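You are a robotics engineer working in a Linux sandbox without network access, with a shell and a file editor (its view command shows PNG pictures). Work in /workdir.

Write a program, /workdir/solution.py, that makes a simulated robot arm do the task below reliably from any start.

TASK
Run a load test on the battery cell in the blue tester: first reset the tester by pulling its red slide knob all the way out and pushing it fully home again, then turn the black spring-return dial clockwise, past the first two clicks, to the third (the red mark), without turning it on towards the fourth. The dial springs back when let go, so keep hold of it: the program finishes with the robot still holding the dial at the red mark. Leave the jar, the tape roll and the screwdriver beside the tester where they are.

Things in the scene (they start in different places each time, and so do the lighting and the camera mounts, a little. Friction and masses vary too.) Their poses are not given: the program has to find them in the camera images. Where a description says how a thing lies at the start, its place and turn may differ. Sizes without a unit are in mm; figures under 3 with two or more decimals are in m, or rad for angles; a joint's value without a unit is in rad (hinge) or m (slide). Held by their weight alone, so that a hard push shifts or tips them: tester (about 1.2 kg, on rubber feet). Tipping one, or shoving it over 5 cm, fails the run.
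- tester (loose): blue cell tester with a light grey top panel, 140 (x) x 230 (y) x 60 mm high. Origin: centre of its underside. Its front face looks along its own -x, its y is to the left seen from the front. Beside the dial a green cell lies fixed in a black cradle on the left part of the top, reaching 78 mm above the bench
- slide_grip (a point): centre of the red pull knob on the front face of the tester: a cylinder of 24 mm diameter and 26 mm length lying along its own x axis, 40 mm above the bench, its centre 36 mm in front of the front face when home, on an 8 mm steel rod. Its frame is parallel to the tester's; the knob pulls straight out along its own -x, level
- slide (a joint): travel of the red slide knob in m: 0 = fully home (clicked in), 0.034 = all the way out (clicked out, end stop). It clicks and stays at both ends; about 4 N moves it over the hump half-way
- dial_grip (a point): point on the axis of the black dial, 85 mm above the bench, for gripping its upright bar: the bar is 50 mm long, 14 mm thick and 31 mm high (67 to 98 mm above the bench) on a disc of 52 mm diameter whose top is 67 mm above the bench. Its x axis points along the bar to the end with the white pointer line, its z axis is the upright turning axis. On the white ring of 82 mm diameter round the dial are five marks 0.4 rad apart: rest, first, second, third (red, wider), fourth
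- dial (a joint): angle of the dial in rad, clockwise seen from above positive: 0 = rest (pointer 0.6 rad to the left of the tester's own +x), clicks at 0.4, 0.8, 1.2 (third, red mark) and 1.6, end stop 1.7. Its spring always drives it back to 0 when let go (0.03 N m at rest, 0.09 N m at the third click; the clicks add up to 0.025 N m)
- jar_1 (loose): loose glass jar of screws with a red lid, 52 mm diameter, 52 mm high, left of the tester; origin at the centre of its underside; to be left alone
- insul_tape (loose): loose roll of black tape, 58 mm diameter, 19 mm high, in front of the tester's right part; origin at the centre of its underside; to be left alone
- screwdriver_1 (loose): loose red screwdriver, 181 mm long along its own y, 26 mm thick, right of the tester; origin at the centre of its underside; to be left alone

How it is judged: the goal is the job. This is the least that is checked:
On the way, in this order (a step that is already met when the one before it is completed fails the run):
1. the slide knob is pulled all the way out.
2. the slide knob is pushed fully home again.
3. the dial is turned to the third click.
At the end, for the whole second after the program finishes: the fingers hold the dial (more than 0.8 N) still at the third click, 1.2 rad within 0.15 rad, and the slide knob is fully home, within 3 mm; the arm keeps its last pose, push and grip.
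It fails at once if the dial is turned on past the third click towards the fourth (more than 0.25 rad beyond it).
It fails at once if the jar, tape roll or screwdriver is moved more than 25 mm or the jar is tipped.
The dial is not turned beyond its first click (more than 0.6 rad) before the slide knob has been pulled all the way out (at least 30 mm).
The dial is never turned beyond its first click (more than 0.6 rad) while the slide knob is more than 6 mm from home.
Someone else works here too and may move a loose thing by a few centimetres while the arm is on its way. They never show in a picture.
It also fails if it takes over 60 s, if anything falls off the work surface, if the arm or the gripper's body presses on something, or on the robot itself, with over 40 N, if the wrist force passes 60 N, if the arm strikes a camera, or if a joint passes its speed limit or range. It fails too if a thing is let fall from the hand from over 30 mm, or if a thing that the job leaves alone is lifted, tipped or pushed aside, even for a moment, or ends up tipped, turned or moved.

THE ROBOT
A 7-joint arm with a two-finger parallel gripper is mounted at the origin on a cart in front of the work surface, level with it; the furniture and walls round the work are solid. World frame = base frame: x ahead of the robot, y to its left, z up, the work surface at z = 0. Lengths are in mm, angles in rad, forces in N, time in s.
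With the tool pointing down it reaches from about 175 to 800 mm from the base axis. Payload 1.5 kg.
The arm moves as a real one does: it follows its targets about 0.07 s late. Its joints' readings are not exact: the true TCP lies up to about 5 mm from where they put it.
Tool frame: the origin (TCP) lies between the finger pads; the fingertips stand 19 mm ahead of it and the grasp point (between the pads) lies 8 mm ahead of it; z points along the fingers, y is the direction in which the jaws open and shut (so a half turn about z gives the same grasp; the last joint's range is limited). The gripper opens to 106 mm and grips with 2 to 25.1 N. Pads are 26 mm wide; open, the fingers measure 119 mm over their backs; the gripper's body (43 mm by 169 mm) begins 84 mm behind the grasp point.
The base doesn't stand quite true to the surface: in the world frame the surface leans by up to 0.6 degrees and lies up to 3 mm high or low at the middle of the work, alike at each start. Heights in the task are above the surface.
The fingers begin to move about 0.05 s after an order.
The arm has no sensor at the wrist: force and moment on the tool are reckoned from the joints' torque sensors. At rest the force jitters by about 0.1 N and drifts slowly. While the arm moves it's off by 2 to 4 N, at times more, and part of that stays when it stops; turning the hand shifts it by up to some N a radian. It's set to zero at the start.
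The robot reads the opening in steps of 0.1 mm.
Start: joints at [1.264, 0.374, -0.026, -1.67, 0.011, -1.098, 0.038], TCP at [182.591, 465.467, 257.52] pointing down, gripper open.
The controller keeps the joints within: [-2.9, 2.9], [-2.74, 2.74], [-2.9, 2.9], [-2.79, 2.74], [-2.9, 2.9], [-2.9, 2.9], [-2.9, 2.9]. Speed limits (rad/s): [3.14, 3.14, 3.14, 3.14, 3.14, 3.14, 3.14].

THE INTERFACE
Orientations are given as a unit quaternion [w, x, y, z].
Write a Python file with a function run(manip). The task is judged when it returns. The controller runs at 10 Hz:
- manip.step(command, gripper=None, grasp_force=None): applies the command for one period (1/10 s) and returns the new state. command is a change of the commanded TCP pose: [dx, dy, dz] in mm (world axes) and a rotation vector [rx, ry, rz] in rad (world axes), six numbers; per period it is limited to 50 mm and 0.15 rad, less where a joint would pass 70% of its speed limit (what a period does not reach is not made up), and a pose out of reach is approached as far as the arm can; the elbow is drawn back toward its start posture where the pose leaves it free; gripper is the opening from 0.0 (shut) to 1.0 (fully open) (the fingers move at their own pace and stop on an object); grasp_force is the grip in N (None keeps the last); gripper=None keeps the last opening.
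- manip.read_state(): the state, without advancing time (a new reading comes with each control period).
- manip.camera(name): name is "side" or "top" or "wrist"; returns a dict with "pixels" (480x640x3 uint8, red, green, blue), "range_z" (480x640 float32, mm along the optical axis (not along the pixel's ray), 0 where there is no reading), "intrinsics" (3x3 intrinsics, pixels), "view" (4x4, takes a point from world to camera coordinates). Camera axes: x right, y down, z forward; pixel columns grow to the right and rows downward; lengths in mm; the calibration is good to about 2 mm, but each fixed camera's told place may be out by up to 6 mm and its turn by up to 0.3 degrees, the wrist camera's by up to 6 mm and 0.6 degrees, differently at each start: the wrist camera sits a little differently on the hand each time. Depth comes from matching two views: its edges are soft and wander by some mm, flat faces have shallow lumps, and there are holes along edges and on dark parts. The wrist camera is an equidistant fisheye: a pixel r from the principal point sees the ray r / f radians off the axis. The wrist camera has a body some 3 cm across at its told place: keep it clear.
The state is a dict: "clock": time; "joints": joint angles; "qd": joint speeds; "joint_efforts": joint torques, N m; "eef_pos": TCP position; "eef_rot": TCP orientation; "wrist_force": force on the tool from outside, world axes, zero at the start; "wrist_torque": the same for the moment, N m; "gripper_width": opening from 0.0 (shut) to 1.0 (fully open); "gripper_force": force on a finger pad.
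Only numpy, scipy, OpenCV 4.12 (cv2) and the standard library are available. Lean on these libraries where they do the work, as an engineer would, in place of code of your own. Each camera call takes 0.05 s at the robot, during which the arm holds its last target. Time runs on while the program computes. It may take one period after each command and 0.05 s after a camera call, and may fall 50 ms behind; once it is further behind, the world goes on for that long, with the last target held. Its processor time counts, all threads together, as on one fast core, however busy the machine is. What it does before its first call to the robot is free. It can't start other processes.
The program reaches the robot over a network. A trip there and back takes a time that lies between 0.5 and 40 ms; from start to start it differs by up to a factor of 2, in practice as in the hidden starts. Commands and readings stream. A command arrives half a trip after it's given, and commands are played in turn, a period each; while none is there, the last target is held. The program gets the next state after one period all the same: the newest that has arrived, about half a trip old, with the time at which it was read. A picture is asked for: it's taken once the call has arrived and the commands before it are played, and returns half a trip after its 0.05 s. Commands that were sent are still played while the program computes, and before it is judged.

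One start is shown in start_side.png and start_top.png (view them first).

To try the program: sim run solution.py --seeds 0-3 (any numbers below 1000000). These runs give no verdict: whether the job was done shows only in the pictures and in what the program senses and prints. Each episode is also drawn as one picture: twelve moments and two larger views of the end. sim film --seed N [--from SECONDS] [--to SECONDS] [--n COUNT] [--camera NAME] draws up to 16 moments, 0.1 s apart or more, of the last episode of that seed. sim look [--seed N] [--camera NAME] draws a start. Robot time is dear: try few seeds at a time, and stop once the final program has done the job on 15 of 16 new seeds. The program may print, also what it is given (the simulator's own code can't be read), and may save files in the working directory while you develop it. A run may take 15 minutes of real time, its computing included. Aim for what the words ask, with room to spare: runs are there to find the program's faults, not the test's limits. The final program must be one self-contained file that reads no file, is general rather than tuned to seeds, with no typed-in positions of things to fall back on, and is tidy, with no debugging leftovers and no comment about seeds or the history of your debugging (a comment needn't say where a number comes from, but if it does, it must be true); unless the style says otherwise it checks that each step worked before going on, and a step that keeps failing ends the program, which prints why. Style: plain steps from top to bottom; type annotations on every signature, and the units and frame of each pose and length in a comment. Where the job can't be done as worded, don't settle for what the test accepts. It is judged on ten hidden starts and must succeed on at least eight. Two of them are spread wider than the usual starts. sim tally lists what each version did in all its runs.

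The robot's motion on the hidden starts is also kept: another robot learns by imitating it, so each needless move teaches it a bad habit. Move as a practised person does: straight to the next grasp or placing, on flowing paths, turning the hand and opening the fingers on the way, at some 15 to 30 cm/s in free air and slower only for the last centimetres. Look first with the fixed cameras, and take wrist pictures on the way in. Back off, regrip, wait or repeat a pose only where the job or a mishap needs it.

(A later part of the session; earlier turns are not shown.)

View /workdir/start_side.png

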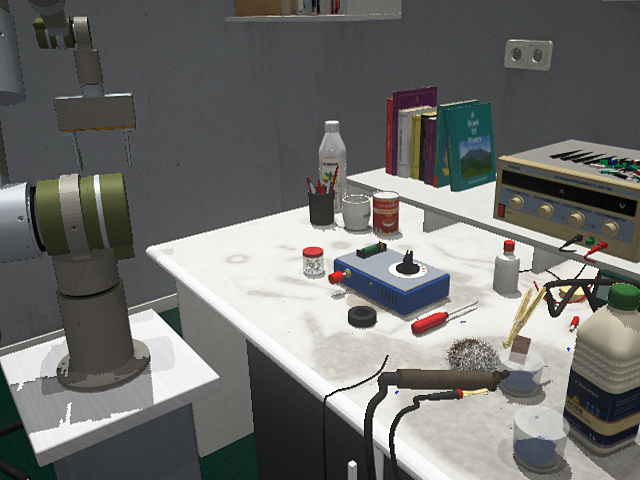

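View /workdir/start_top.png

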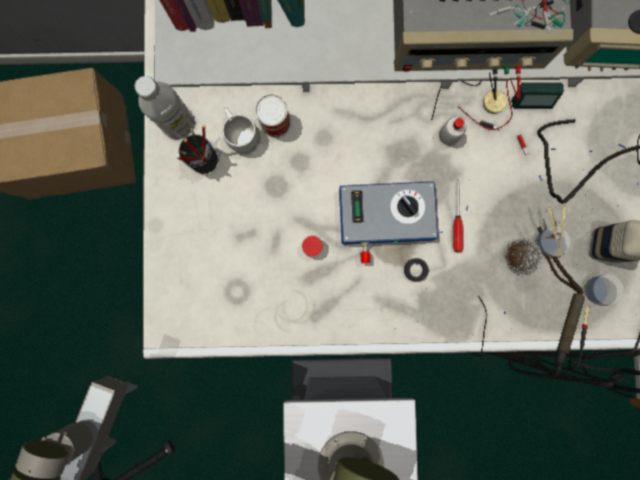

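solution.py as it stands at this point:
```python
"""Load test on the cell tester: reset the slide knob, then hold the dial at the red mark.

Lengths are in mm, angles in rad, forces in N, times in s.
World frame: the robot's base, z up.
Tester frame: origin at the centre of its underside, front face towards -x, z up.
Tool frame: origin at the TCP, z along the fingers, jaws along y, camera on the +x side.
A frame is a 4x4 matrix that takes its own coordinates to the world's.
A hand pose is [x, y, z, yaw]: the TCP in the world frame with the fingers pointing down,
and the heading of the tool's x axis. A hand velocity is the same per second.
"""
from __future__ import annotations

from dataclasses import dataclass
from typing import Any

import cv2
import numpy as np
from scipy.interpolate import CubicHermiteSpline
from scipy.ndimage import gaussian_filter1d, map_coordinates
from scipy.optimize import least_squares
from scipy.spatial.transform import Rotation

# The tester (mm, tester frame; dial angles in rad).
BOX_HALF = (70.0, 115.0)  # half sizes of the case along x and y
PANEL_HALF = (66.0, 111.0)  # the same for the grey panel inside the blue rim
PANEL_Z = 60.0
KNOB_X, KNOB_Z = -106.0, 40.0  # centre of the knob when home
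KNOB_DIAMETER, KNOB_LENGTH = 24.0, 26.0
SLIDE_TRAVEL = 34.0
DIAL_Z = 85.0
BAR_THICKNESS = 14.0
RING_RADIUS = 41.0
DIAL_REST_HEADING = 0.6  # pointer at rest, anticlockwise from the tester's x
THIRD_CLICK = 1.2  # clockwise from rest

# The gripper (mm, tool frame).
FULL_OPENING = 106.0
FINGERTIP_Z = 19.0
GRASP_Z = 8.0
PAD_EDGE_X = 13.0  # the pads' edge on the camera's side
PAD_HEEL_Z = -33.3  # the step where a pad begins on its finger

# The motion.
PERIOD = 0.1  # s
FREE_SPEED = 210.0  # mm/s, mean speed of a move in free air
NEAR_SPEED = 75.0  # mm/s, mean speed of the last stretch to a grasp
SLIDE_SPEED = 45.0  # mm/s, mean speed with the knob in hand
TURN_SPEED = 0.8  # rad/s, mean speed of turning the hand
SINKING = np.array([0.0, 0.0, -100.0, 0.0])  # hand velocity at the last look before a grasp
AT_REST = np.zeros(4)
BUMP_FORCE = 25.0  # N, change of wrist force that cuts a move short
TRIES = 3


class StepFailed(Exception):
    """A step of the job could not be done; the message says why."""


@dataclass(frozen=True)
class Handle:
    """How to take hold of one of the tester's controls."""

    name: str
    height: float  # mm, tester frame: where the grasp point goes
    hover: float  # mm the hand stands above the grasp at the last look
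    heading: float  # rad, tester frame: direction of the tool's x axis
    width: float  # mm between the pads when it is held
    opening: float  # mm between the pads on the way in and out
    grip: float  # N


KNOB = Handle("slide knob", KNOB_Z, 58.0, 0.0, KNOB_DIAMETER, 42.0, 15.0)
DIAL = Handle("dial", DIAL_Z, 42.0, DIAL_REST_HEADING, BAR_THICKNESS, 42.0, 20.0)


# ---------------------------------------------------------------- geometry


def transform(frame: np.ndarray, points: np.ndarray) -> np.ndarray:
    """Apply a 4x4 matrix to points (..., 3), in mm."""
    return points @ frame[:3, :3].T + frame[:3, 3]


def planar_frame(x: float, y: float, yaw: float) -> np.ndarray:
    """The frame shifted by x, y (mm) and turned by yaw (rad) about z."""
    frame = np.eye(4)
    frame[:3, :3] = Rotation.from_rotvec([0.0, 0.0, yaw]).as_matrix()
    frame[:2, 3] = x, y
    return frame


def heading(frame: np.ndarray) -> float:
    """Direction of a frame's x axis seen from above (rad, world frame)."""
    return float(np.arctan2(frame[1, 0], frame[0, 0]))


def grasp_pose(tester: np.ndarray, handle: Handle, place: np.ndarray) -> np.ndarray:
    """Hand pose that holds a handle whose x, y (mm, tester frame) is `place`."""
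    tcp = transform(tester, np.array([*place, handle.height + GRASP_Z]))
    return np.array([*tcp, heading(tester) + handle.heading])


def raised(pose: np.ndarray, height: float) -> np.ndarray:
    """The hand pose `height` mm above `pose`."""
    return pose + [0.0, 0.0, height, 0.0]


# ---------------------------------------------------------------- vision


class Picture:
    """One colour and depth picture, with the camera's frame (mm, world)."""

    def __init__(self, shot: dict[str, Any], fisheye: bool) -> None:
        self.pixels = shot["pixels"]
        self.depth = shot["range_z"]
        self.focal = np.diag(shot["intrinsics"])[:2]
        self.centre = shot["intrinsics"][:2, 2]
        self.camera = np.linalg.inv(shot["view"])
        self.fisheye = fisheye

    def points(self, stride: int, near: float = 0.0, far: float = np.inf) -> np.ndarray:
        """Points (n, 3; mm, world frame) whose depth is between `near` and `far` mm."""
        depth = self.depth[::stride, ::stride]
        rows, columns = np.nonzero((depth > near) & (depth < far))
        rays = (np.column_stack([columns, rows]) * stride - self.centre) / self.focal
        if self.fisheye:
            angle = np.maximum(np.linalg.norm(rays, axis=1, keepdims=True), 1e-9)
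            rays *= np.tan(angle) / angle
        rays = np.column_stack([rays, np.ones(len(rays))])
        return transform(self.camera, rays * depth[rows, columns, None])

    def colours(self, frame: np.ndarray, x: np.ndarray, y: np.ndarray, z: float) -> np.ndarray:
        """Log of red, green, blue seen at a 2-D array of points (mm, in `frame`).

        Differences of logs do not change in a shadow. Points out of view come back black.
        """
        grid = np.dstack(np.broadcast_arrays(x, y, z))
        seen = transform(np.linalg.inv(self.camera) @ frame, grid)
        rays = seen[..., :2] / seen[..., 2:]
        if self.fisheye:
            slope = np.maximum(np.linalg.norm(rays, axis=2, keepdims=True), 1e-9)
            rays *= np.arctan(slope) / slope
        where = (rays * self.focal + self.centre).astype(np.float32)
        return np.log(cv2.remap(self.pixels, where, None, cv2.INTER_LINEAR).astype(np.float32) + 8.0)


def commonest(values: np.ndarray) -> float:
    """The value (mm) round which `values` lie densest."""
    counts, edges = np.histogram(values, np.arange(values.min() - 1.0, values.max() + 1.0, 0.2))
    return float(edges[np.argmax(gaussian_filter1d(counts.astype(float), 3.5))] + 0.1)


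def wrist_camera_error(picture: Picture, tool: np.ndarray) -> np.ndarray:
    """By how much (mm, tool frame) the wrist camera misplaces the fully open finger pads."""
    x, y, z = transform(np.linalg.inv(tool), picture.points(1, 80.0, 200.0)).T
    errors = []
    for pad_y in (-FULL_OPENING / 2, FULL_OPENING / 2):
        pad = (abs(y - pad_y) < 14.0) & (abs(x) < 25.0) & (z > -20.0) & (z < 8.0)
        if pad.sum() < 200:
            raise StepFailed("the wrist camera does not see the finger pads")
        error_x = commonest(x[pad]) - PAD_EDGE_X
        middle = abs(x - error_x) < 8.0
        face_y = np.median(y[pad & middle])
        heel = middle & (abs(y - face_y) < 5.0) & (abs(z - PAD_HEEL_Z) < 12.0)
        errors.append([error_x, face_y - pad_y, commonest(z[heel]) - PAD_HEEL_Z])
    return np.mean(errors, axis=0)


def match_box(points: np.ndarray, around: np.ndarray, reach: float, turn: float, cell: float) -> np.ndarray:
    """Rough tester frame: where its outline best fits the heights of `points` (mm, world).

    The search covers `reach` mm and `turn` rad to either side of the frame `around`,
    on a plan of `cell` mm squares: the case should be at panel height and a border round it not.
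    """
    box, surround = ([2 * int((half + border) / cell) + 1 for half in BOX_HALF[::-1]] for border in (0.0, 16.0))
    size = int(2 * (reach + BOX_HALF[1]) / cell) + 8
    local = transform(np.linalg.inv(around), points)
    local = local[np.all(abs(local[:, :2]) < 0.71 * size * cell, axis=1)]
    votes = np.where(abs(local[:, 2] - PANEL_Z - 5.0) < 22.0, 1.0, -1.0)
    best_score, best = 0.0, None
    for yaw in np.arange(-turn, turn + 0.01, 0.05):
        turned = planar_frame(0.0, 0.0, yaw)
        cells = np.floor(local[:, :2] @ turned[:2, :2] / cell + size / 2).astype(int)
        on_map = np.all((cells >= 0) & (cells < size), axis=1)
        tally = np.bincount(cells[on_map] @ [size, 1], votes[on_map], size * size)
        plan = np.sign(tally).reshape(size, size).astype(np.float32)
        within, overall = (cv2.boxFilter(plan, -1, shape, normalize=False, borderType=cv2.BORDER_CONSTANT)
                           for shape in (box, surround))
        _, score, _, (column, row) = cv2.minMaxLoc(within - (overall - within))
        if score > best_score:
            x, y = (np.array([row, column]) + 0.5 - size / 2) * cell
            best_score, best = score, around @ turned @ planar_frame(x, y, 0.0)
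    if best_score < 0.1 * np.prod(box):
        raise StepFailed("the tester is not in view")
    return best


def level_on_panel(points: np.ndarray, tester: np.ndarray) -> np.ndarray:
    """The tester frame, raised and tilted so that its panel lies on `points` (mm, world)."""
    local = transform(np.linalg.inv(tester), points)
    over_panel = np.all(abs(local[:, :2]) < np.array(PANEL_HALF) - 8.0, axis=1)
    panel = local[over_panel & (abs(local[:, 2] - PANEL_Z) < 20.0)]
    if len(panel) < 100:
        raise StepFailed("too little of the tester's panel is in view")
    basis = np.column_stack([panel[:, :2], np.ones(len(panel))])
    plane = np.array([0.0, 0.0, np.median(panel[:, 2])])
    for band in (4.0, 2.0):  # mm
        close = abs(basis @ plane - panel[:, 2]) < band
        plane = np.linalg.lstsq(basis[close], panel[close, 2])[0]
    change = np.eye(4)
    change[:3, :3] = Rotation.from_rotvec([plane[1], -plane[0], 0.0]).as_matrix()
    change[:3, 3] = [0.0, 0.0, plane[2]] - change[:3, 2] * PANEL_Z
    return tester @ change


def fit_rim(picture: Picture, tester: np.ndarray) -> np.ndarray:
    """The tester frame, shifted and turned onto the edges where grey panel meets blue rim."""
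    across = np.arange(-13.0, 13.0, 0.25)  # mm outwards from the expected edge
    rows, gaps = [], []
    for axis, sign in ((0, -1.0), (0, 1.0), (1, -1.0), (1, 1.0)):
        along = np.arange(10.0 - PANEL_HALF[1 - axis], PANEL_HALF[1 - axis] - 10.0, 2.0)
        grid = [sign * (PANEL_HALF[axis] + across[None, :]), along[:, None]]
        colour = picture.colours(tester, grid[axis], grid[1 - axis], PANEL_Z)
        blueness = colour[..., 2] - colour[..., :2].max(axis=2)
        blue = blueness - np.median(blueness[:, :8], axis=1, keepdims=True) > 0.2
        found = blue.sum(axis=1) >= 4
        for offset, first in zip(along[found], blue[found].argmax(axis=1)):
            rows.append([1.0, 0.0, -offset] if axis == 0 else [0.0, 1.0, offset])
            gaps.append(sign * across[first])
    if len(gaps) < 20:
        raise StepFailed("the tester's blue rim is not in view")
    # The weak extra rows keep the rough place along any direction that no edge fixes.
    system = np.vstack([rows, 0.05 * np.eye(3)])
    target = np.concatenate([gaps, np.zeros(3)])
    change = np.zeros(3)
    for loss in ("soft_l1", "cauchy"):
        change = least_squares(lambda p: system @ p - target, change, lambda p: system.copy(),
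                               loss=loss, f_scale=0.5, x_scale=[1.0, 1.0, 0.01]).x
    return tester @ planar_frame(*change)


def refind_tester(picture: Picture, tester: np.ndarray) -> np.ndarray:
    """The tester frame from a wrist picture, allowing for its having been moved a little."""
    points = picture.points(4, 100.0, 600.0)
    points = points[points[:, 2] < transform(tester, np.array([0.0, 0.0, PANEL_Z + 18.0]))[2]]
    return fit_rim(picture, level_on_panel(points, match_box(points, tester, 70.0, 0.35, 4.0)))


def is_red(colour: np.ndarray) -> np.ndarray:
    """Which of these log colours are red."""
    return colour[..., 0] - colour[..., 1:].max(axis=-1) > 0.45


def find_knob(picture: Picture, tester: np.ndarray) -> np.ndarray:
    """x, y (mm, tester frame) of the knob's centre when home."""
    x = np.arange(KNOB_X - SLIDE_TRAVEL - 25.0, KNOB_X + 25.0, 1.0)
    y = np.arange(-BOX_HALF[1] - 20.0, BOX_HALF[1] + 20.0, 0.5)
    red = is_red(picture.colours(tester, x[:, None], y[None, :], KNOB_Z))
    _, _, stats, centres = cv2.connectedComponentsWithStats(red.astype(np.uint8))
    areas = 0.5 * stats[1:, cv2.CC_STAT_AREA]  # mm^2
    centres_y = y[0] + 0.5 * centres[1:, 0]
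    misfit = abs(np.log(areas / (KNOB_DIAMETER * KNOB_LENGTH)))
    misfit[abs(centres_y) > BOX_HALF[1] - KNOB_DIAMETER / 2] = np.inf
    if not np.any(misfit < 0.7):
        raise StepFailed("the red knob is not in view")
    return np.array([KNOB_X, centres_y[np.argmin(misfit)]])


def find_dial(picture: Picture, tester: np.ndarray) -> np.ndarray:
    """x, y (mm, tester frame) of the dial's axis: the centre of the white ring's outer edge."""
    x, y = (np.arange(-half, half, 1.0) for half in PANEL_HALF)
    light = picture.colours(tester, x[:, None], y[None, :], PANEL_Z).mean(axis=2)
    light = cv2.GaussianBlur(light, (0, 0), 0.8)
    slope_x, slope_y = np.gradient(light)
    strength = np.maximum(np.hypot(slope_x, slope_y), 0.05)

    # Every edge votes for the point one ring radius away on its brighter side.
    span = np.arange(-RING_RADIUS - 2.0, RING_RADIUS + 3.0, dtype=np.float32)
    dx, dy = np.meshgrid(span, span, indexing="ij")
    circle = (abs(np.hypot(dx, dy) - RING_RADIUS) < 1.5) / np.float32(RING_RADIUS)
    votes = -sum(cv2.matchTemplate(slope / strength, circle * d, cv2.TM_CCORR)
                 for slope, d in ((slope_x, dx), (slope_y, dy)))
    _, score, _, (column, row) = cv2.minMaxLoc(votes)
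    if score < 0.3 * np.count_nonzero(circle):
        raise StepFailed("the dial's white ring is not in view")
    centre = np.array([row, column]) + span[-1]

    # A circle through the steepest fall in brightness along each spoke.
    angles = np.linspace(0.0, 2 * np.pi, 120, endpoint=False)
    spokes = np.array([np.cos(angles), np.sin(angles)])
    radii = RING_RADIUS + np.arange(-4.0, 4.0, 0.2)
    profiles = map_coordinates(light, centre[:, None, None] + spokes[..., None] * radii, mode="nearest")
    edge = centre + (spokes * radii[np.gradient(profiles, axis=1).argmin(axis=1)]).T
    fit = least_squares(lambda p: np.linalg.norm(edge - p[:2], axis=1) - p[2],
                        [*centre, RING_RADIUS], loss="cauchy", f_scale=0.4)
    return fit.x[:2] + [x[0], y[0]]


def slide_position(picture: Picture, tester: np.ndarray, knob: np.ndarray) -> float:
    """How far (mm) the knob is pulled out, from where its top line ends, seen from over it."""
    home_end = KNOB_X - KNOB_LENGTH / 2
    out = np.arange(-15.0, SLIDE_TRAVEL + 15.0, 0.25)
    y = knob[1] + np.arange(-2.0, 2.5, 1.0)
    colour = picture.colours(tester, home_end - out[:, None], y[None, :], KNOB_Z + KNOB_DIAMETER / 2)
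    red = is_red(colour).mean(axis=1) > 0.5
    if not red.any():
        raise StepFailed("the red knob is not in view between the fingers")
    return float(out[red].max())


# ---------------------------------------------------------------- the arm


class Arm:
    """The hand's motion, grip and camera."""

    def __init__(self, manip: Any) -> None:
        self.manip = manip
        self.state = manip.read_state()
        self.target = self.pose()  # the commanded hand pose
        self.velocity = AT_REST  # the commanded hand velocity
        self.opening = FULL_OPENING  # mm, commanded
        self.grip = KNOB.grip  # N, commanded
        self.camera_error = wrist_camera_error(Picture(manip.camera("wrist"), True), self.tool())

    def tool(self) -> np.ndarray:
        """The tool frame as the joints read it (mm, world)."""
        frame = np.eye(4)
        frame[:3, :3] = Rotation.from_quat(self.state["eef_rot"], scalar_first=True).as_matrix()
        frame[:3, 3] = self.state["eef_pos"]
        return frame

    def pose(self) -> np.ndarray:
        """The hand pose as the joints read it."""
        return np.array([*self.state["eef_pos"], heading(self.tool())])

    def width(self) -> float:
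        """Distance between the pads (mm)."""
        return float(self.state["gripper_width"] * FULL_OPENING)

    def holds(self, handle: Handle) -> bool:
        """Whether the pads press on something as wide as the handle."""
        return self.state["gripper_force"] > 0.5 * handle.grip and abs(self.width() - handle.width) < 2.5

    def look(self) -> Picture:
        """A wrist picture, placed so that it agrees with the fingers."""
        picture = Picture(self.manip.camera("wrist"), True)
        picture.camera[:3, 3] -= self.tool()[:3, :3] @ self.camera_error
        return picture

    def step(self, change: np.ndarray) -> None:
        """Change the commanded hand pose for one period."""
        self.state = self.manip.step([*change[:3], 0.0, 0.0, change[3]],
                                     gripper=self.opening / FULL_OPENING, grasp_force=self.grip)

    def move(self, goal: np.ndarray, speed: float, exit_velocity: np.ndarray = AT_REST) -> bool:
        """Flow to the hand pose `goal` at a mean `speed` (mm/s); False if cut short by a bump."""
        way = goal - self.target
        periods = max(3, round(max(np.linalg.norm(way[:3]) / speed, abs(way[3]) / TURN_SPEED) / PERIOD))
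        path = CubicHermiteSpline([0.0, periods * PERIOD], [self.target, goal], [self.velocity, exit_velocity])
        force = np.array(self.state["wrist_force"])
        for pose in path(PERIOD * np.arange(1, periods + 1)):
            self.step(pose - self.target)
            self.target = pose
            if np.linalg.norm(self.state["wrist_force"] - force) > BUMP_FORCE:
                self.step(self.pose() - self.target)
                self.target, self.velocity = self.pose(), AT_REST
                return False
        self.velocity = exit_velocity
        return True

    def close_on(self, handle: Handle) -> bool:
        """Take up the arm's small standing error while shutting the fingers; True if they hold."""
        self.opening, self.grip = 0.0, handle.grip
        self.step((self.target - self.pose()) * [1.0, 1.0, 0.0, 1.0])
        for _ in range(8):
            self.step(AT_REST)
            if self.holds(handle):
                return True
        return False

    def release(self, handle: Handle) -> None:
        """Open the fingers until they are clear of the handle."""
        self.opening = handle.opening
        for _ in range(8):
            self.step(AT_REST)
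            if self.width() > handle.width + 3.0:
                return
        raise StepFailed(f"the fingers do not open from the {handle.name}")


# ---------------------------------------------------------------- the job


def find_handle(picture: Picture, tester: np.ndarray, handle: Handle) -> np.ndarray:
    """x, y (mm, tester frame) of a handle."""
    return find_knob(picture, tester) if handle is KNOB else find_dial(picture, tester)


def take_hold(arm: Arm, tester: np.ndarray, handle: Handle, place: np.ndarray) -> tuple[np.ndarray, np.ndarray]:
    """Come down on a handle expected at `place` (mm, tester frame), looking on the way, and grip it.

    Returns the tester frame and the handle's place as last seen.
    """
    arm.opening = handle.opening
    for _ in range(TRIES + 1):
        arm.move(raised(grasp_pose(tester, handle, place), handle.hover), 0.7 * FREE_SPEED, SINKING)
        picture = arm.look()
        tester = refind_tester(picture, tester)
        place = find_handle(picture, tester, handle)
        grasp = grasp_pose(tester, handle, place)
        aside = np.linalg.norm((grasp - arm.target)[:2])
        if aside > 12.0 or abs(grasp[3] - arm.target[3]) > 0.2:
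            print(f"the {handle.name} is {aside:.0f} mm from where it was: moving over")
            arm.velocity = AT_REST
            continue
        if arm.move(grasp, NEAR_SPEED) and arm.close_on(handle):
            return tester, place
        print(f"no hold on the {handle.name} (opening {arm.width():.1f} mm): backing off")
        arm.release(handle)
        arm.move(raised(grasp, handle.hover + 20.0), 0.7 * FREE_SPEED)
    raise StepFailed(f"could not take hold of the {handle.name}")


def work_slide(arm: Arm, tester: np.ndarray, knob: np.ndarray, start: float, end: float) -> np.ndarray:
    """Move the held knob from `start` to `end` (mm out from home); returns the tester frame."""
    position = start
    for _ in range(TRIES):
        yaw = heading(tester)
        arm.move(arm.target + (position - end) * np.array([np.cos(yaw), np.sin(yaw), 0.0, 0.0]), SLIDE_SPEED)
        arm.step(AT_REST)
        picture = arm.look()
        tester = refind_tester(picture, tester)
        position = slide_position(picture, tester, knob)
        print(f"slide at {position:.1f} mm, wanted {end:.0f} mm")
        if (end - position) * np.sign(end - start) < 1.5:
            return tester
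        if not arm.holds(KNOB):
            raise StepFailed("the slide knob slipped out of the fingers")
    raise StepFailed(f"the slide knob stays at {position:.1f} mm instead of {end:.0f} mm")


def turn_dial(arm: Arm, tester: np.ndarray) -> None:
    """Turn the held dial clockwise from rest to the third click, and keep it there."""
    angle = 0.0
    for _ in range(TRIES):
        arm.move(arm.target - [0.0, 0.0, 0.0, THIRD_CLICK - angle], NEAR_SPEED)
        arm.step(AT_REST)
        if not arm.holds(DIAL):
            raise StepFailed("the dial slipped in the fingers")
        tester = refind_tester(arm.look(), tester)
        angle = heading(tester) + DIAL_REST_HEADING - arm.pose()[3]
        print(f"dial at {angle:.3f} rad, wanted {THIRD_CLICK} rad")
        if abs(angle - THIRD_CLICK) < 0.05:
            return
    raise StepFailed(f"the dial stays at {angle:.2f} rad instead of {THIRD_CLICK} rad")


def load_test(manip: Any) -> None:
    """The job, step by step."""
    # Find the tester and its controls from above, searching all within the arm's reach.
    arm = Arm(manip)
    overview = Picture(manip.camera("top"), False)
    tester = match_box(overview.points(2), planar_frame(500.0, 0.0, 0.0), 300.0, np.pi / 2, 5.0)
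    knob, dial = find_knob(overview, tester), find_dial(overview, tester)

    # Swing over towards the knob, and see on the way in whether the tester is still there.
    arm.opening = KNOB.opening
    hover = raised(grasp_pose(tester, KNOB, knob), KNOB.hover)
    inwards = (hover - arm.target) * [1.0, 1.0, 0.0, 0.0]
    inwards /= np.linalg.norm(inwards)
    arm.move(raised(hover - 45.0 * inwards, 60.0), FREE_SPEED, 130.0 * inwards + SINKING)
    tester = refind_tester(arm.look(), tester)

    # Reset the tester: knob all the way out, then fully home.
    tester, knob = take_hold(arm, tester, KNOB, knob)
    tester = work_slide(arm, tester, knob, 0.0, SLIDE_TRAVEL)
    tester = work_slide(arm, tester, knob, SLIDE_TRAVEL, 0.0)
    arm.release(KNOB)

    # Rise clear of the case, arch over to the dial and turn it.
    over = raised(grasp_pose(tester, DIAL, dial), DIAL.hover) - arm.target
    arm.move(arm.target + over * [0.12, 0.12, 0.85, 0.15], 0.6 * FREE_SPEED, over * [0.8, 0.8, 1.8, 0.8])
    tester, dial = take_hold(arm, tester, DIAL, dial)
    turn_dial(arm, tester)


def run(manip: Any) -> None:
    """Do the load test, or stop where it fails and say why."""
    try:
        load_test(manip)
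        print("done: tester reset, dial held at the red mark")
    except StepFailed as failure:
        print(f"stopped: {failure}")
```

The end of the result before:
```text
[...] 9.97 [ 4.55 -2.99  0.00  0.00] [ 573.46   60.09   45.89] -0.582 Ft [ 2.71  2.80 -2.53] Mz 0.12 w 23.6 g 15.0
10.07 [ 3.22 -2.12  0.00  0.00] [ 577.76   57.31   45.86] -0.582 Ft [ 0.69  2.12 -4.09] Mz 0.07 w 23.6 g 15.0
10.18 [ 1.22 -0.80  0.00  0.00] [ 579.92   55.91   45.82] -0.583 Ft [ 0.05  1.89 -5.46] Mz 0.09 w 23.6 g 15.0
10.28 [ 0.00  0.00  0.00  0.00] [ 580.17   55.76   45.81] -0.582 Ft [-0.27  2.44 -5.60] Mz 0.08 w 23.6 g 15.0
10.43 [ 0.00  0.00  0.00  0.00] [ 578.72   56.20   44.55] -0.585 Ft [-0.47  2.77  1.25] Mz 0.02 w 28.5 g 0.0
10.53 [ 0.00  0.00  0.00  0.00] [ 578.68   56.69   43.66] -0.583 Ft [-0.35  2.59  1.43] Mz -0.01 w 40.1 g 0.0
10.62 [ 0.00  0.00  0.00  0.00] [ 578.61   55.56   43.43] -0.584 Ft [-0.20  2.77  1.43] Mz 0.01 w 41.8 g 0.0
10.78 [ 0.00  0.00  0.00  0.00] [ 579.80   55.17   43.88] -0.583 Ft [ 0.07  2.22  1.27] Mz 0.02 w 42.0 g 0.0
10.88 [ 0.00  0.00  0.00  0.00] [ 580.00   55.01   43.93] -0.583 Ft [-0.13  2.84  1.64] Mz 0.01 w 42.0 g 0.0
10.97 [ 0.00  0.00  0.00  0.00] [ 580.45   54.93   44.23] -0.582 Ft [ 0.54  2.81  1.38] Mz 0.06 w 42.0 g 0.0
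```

```bash
cd /workdir; python3 - <<'E'
s=open('solution.py').read()
def rep(a,b):
    global s
    assert s.count(a)==1,a
    s=s.replace(a,b)
a=s.index("def match_box");b=s.index("    best_score, best = 0.0, None")
s=s[:a]+'''def match_box(picture: Picture, points: np.ndarray, around: np.ndarray, reach: float, turn: float) -> np.ndarray:
    """Rough tester frame: where its outline best fits the picture's `points` (mm, world).

    The search covers `reach` mm and `turn` rad to either side of the frame `around`.
    On a plan at panel height the case should be solid and a border round it see-through.
    """
    cell, border = 5.0, 15.0  # mm
    box, surround = ([2 * int((half + extra) / cell) + 1 for half in BOX_HALF[::-1]] for extra in (0.0, border))
    size = int(2 * (reach + BOX_HALF[1] + border) / cell)
    local = transform(np.linalg.inv(around), points)
    eye = transform(np.linalg.inv(around), picture.camera[:3, 3])
    local = local[local[:, 2] < PANEL_Z + 22.0]
    votes = np.where(local[:, 2] > PANEL_Z - 17.0, 1.0, -1.0)
    crossings = (eye + (local - eye) * (PANEL_Z - eye[2]) / (local[:, 2:] - eye[2]))[:, :2]
    nearby = np.linalg.norm(crossings, axis=1) < 0.6 * size * cell
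    crossings, votes = crossings[nearby], votes[nearby]
'''+s[b:]
rep("np.floor(local[:, :2] @ turned","np.floor(crossings @ turned")
rep('''    points = points[points[:, 2] < transform(tester, np.array([0.0, 0.0, PANEL_Z + 18.0]))[2]]
    return fit_rim(picture, level_on_panel(points, match_box(points, tester, 70.0, 0.35, 4.0)))''',
'''    rough = match_box(picture, points, tester, 70.0, 0.35)
    return fit_rim(picture, level_on_panel(points, rough))''')
rep("match_box(overview.points(2), planar_frame(500.0, 0.0, 0.0), 300.0, np.pi / 2, 5.0)","match_box(overview, overview.points(2), planar_frame(500.0, 0.0, 0.0), 300.0, np.pi / 2)")
rep("    home_end = KNOB_X - KNOB_LENGTH / 2\n","    home_end = KNOB_X - KNOB_LENGTH / 2 + 1.0  # the top line shows about 1 mm short\n")
rep('''    grip: float  # N
''','''    grip: float  # N
    press: float  # N, downwards while it is held, so that the tester's feet keep their hold
''')
rep("42.0, 15.0)","42.0, 15.0, 7.0)");rep("42.0, 20.0)","42.0, 20.0, 3.0)")
rep("BUMP_FORCE =","PRESS_GAIN = 0.12  # mm the hand is sunk per N\nMAX_SINK = 3.0  # mm\nBUMP_FORCE =")
rep('''        self.camera_error =''','''        self.press = 0.0  # N, wanted downward push on the thing held
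        self.free_force = 0.0  # N, upward wrist force read just before gripping
        self.sink = 0.0  # mm the hand is commanded below its target to make that push
        self.camera_error =''')
rep('''for one period."""
        self.state = self.manip.step([*change[:3], 0.0, 0.0, change[3]],
                                     gripper=self.opening / FULL_OPENING, grasp_force=self.grip)
''','''for one period, keeping up the downward push."""
        missing = self.press - (self.state["wrist_force"][2] - self.free_force)
        sink = float(np.clip(PRESS_GAIN * (self.press + missing), 0.0, MAX_SINK)) if self.press else 0.0
        command = [change[0], change[1], change[2] + self.sink - sink, 0.0, 0.0, change[3]]
        self.sink = sink
        self.state = self.manip.step(command, gripper=self.opening / FULL_OPENING, grasp_force=self.grip)
''')
rep('''"""Take up the arm's small standing error while shutting the fingers; True if they hold."""
''','''"""Shut the fingers, taking up the arm's small standing error, and bear down; True if they hold."""
''')
rep('''[1.0, 1.0, 0.0, 1.0])
        for _ in range(8):
            self.step(AT_REST)
            if self.holds(handle):
''','''[1.0, 1.0, 0.0, 1.0])
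        self.free_force = self.state["wrist_force"][2]
        for _ in range(8):
            self.step(AT_REST)
            if self.holds(handle):
                self.press = handle.press
                self.step(AT_REST)
''')
rep('''        self.opening = handle.opening
        for _ in range(8):''','''        self.opening, self.press = handle.opening, 0.0
        for _ in range(8):''')
a=s.index("    position = start\n");b=s.index("def turn_dial")
s=s[:a]+'''    sense = np.sign(end - start)
    position = start
    for _ in range(TRIES):
        before, origin, yaw = arm.target, tester[:2, 3], heading(tester)
        stroke = end - position + sense * OVERTRAVEL
        arm.move(before - stroke * np.array([np.cos(yaw), np.sin(yaw), 0.0, 0.0]), SLIDE_SPEED)
        arm.step(AT_REST)
        picture = arm.look()
        tester = refind_tester(picture, tester)
        reached = slide_position(picture, tester, knob)
        print(f"slide at {reached:.1f} mm, wanted {end:.0f} mm")
        if sense * (end - reached) < 1.5:
            return tester
        if not arm.holds(KNOB):
            raise StepFailed("the slide knob slipped out of the fingers")
        if np.linalg.norm(tester[:2, 3] - origin) > 8.0:
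            print("the tester came along: putting it back and bearing down harder")
            arm.move(before, SLIDE_SPEED)
            arm.press += 4.0
            arm.step(AT_REST)
            picture = arm.look()
            tester = refind_tester(picture, tester)
            reached = slide_position(picture, tester, knob)
        position = reached
    raise StepFailed(f"the slide knob stays at {position:.1f} mm instead of {end:.0f} mm")


'''+s[b:]
rep("TURN_SPEED =","OVERTRAVEL = 0.5  # mm the hand goes on past the slide's end stops\nTURN_SPEED =")
open('solution.py','w').write(s)
E
cat > t2.py <<'E'
import pickle,glob,sys,numpy as np,cv2
from solution import *
np.set_printoptions(suppress=True,linewidth=200,precision=1)
def TT(s):
    T=np.eye(4);T[:3,:3]=Rotation.from_quat(s['eef_rot'],scalar_first=True).as_matrix();T[:3,3]=s['eef_pos'];return T
# robustness: refind from disturbed guesses, on every stored picture
bad=n=0
for f in sorted(glob.glob('data/run*')):
    P=pickle.load(open(f,'rb'))['pics'];e=wrist_camera_error(Picture(P[0][1],True),TT(P[0][2]));o=Picture(P[1][1],False)
    T=match_box(o,o.points(2),planar_frame(500,0,0),300,np.pi/2);out=[];T0=T
    for i,(_,c,s) in enumerate(P[2:]):
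        p=Picture(c,True);p.camera[:3,3]-=TT(s)[:3,:3]@e;T=refind_tester(p,T);err=[]
        if i==0: print(f,'top err',(np.linalg.inv(T)@T0)[:2,3],'%.3f'%(heading(T0)-heading(T)),end=' ')
        for k in range(4):
            try: D=np.linalg.inv(T)@refind_tester(p,T@planar_frame(*np.random.uniform(-1,1,3)*[45,45,.25]));err.append(np.abs(D[:2,3]).max())
            except StepFailed: err.append(99)
        out.append(max(err))
    print(np.array(out))
E
python3 t2.py; cat solution.py tail.py > dev.py; sim run dev.py --seeds 0-2
```

```text
data/run_1799221004823.pkl top err [-5.4  1.8] 0.009 [0.1 0.2 0.4 0.3]
data/run_1799221005660.pkl top err [ 3.3 -2.1] 0.003 [0.2 0.1 0.2 0.2]
data/run_1799221019457.pkl top err [3.6 9.1] 0.012 [0.2 0.1 0.3 0.3 0.2 0.3]
data/run_1799221111273.pkl top err [-5.4  1.8] 0.009 [0.1 0.3 0.2 0.2 0.2 0.2 0.1 0.1 0.1 0.2 0.2 0.3 0.2]
data/run_1799221116354.pkl top err [3.6 9.1] 0.012 [0.2 0.1 0.2 0.3 0.1 0.1 0.1 0.2 0.3 0.1 0.2 0.2 0.2]
seed 0: ran (12.36 s, 0.09 s of it while the program computed)
  peaks (forces smoothed over 0.04 s; joint_speed as a share of its limit): {'wrist_N': 7.73, 'joint_speed': 0.33}
  printed:
      refind [637.2 -70.2  -3.3] -0.474 change [-3.4  2.2 -3.3] -0.004
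      refind [637.2 -71.3  -2.7] -0.473 change [ 0.4 -1.   0.6] 0.001
      refind [636.3 -72.   -2.7] -0.477 change [-0.4 -1.1 -0.1] -0.004
    slide at 33.0 mm, wanted 34 mm
      refind [637.1 -72.4  -2.3] -0.476 change [0.9 0.  0.4] 0.001
    slide at 0.0 mm, wanted 0 mm
      refind [ 6.339e+02 -7.360e+01 -5.000e-01] -0.475 change [-2.3 -2.5  1.9] 0.001
      refind [ 6.376e+02 -7.140e+01 -5.000e-01] -0.475 change [ 2.2  3.7 -0.1] -0.001
    dial at 1.198 rad, wanted 1.2 rad
    done: tester reset, dial held at the red mark
    data/run_1799221231211.pkl
seed 1: ran (11.87 s, 0.11 s of it while the program computed)
  peaks (forces smoothed over 0.04 s; joint_speed as a share of its limit): {'wrist_N': 8.55, 'joint_speed': 0.33}
  printed:
      refind [596.3  58.5  -3. ] 0.02 change [ 5.5 -1.8 -3. ] -0.009
      refind [596.9  57.6  -2.2] 0.019 change [ 0.6 -0.9  0.8] -0.001
      refind [596.3  56.8  -2.2] 0.015 change [-0.6 -0.8  0.1] -0.004
    slide at 33.5 mm, wanted 34 mm
      refind [597.2  56.8  -1.9] 0.015 change [0.9 0.  0.3] 0.0
    slide at 1.2 mm, wanted 0 mm
      refind [596.2  54.3  -1. ] 0.019 change [-1.  -2.4  1. ] 0.003
      refind [597.1  57.8  -0.8] 0.018 change [0.9 3.5 0.1] -0.001
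    dial at 1.197 rad, wanted 1.2 rad
    done: tester reset, dial held at the red mark
    data/run_1799221230158.pkl
seed 2: ran (12.41 s, 0.05 s of it while the program computed)
  peaks (forces smoothed over 0.04 s; joint_speed as a share of its limit): {'wrist_N': 7.59, 'joint_speed': 0.33}
  printed:
      refind [636.5 -53.8  -1.9] -0.583 change [-3.5 -9.  -1.9] -0.012
      refind [636.6 -53.9  -1.7] -0.582 change [0.1 0.  0.2] 0.0
      refind [635.9 -54.   -1.9] -0.582 change [-0.5 -0.6 -0.2] -0.0
    slide at 33.2 mm, wanted 34 mm
      refind [636.8 -54.2  -1.5] -0.581 change [0.8 0.4 0.3] 0.002
    slide at 0.2 mm, wanted 0 mm
      refind [635.4 -56.   -1.1] -0.578 change [-0.2 -2.3  0.4] 0.003
      refind [637.5 -52.7  -1.1] -0.579 change [ 0.   3.9 -0.1] -0.001
    dial at 1.198 rad, wanted 1.2 rad
    done: tester reset, dial held at the red mark
    data/run_1799221240160.pkl
seed 0 drawn, picture: /workdir/pics/film_17_0.png
seed 1 drawn, picture: /workdir/pics/film_17_1.png
seed 2 drawn, picture: /workdir/pics/film_17_2.png
3 run
```

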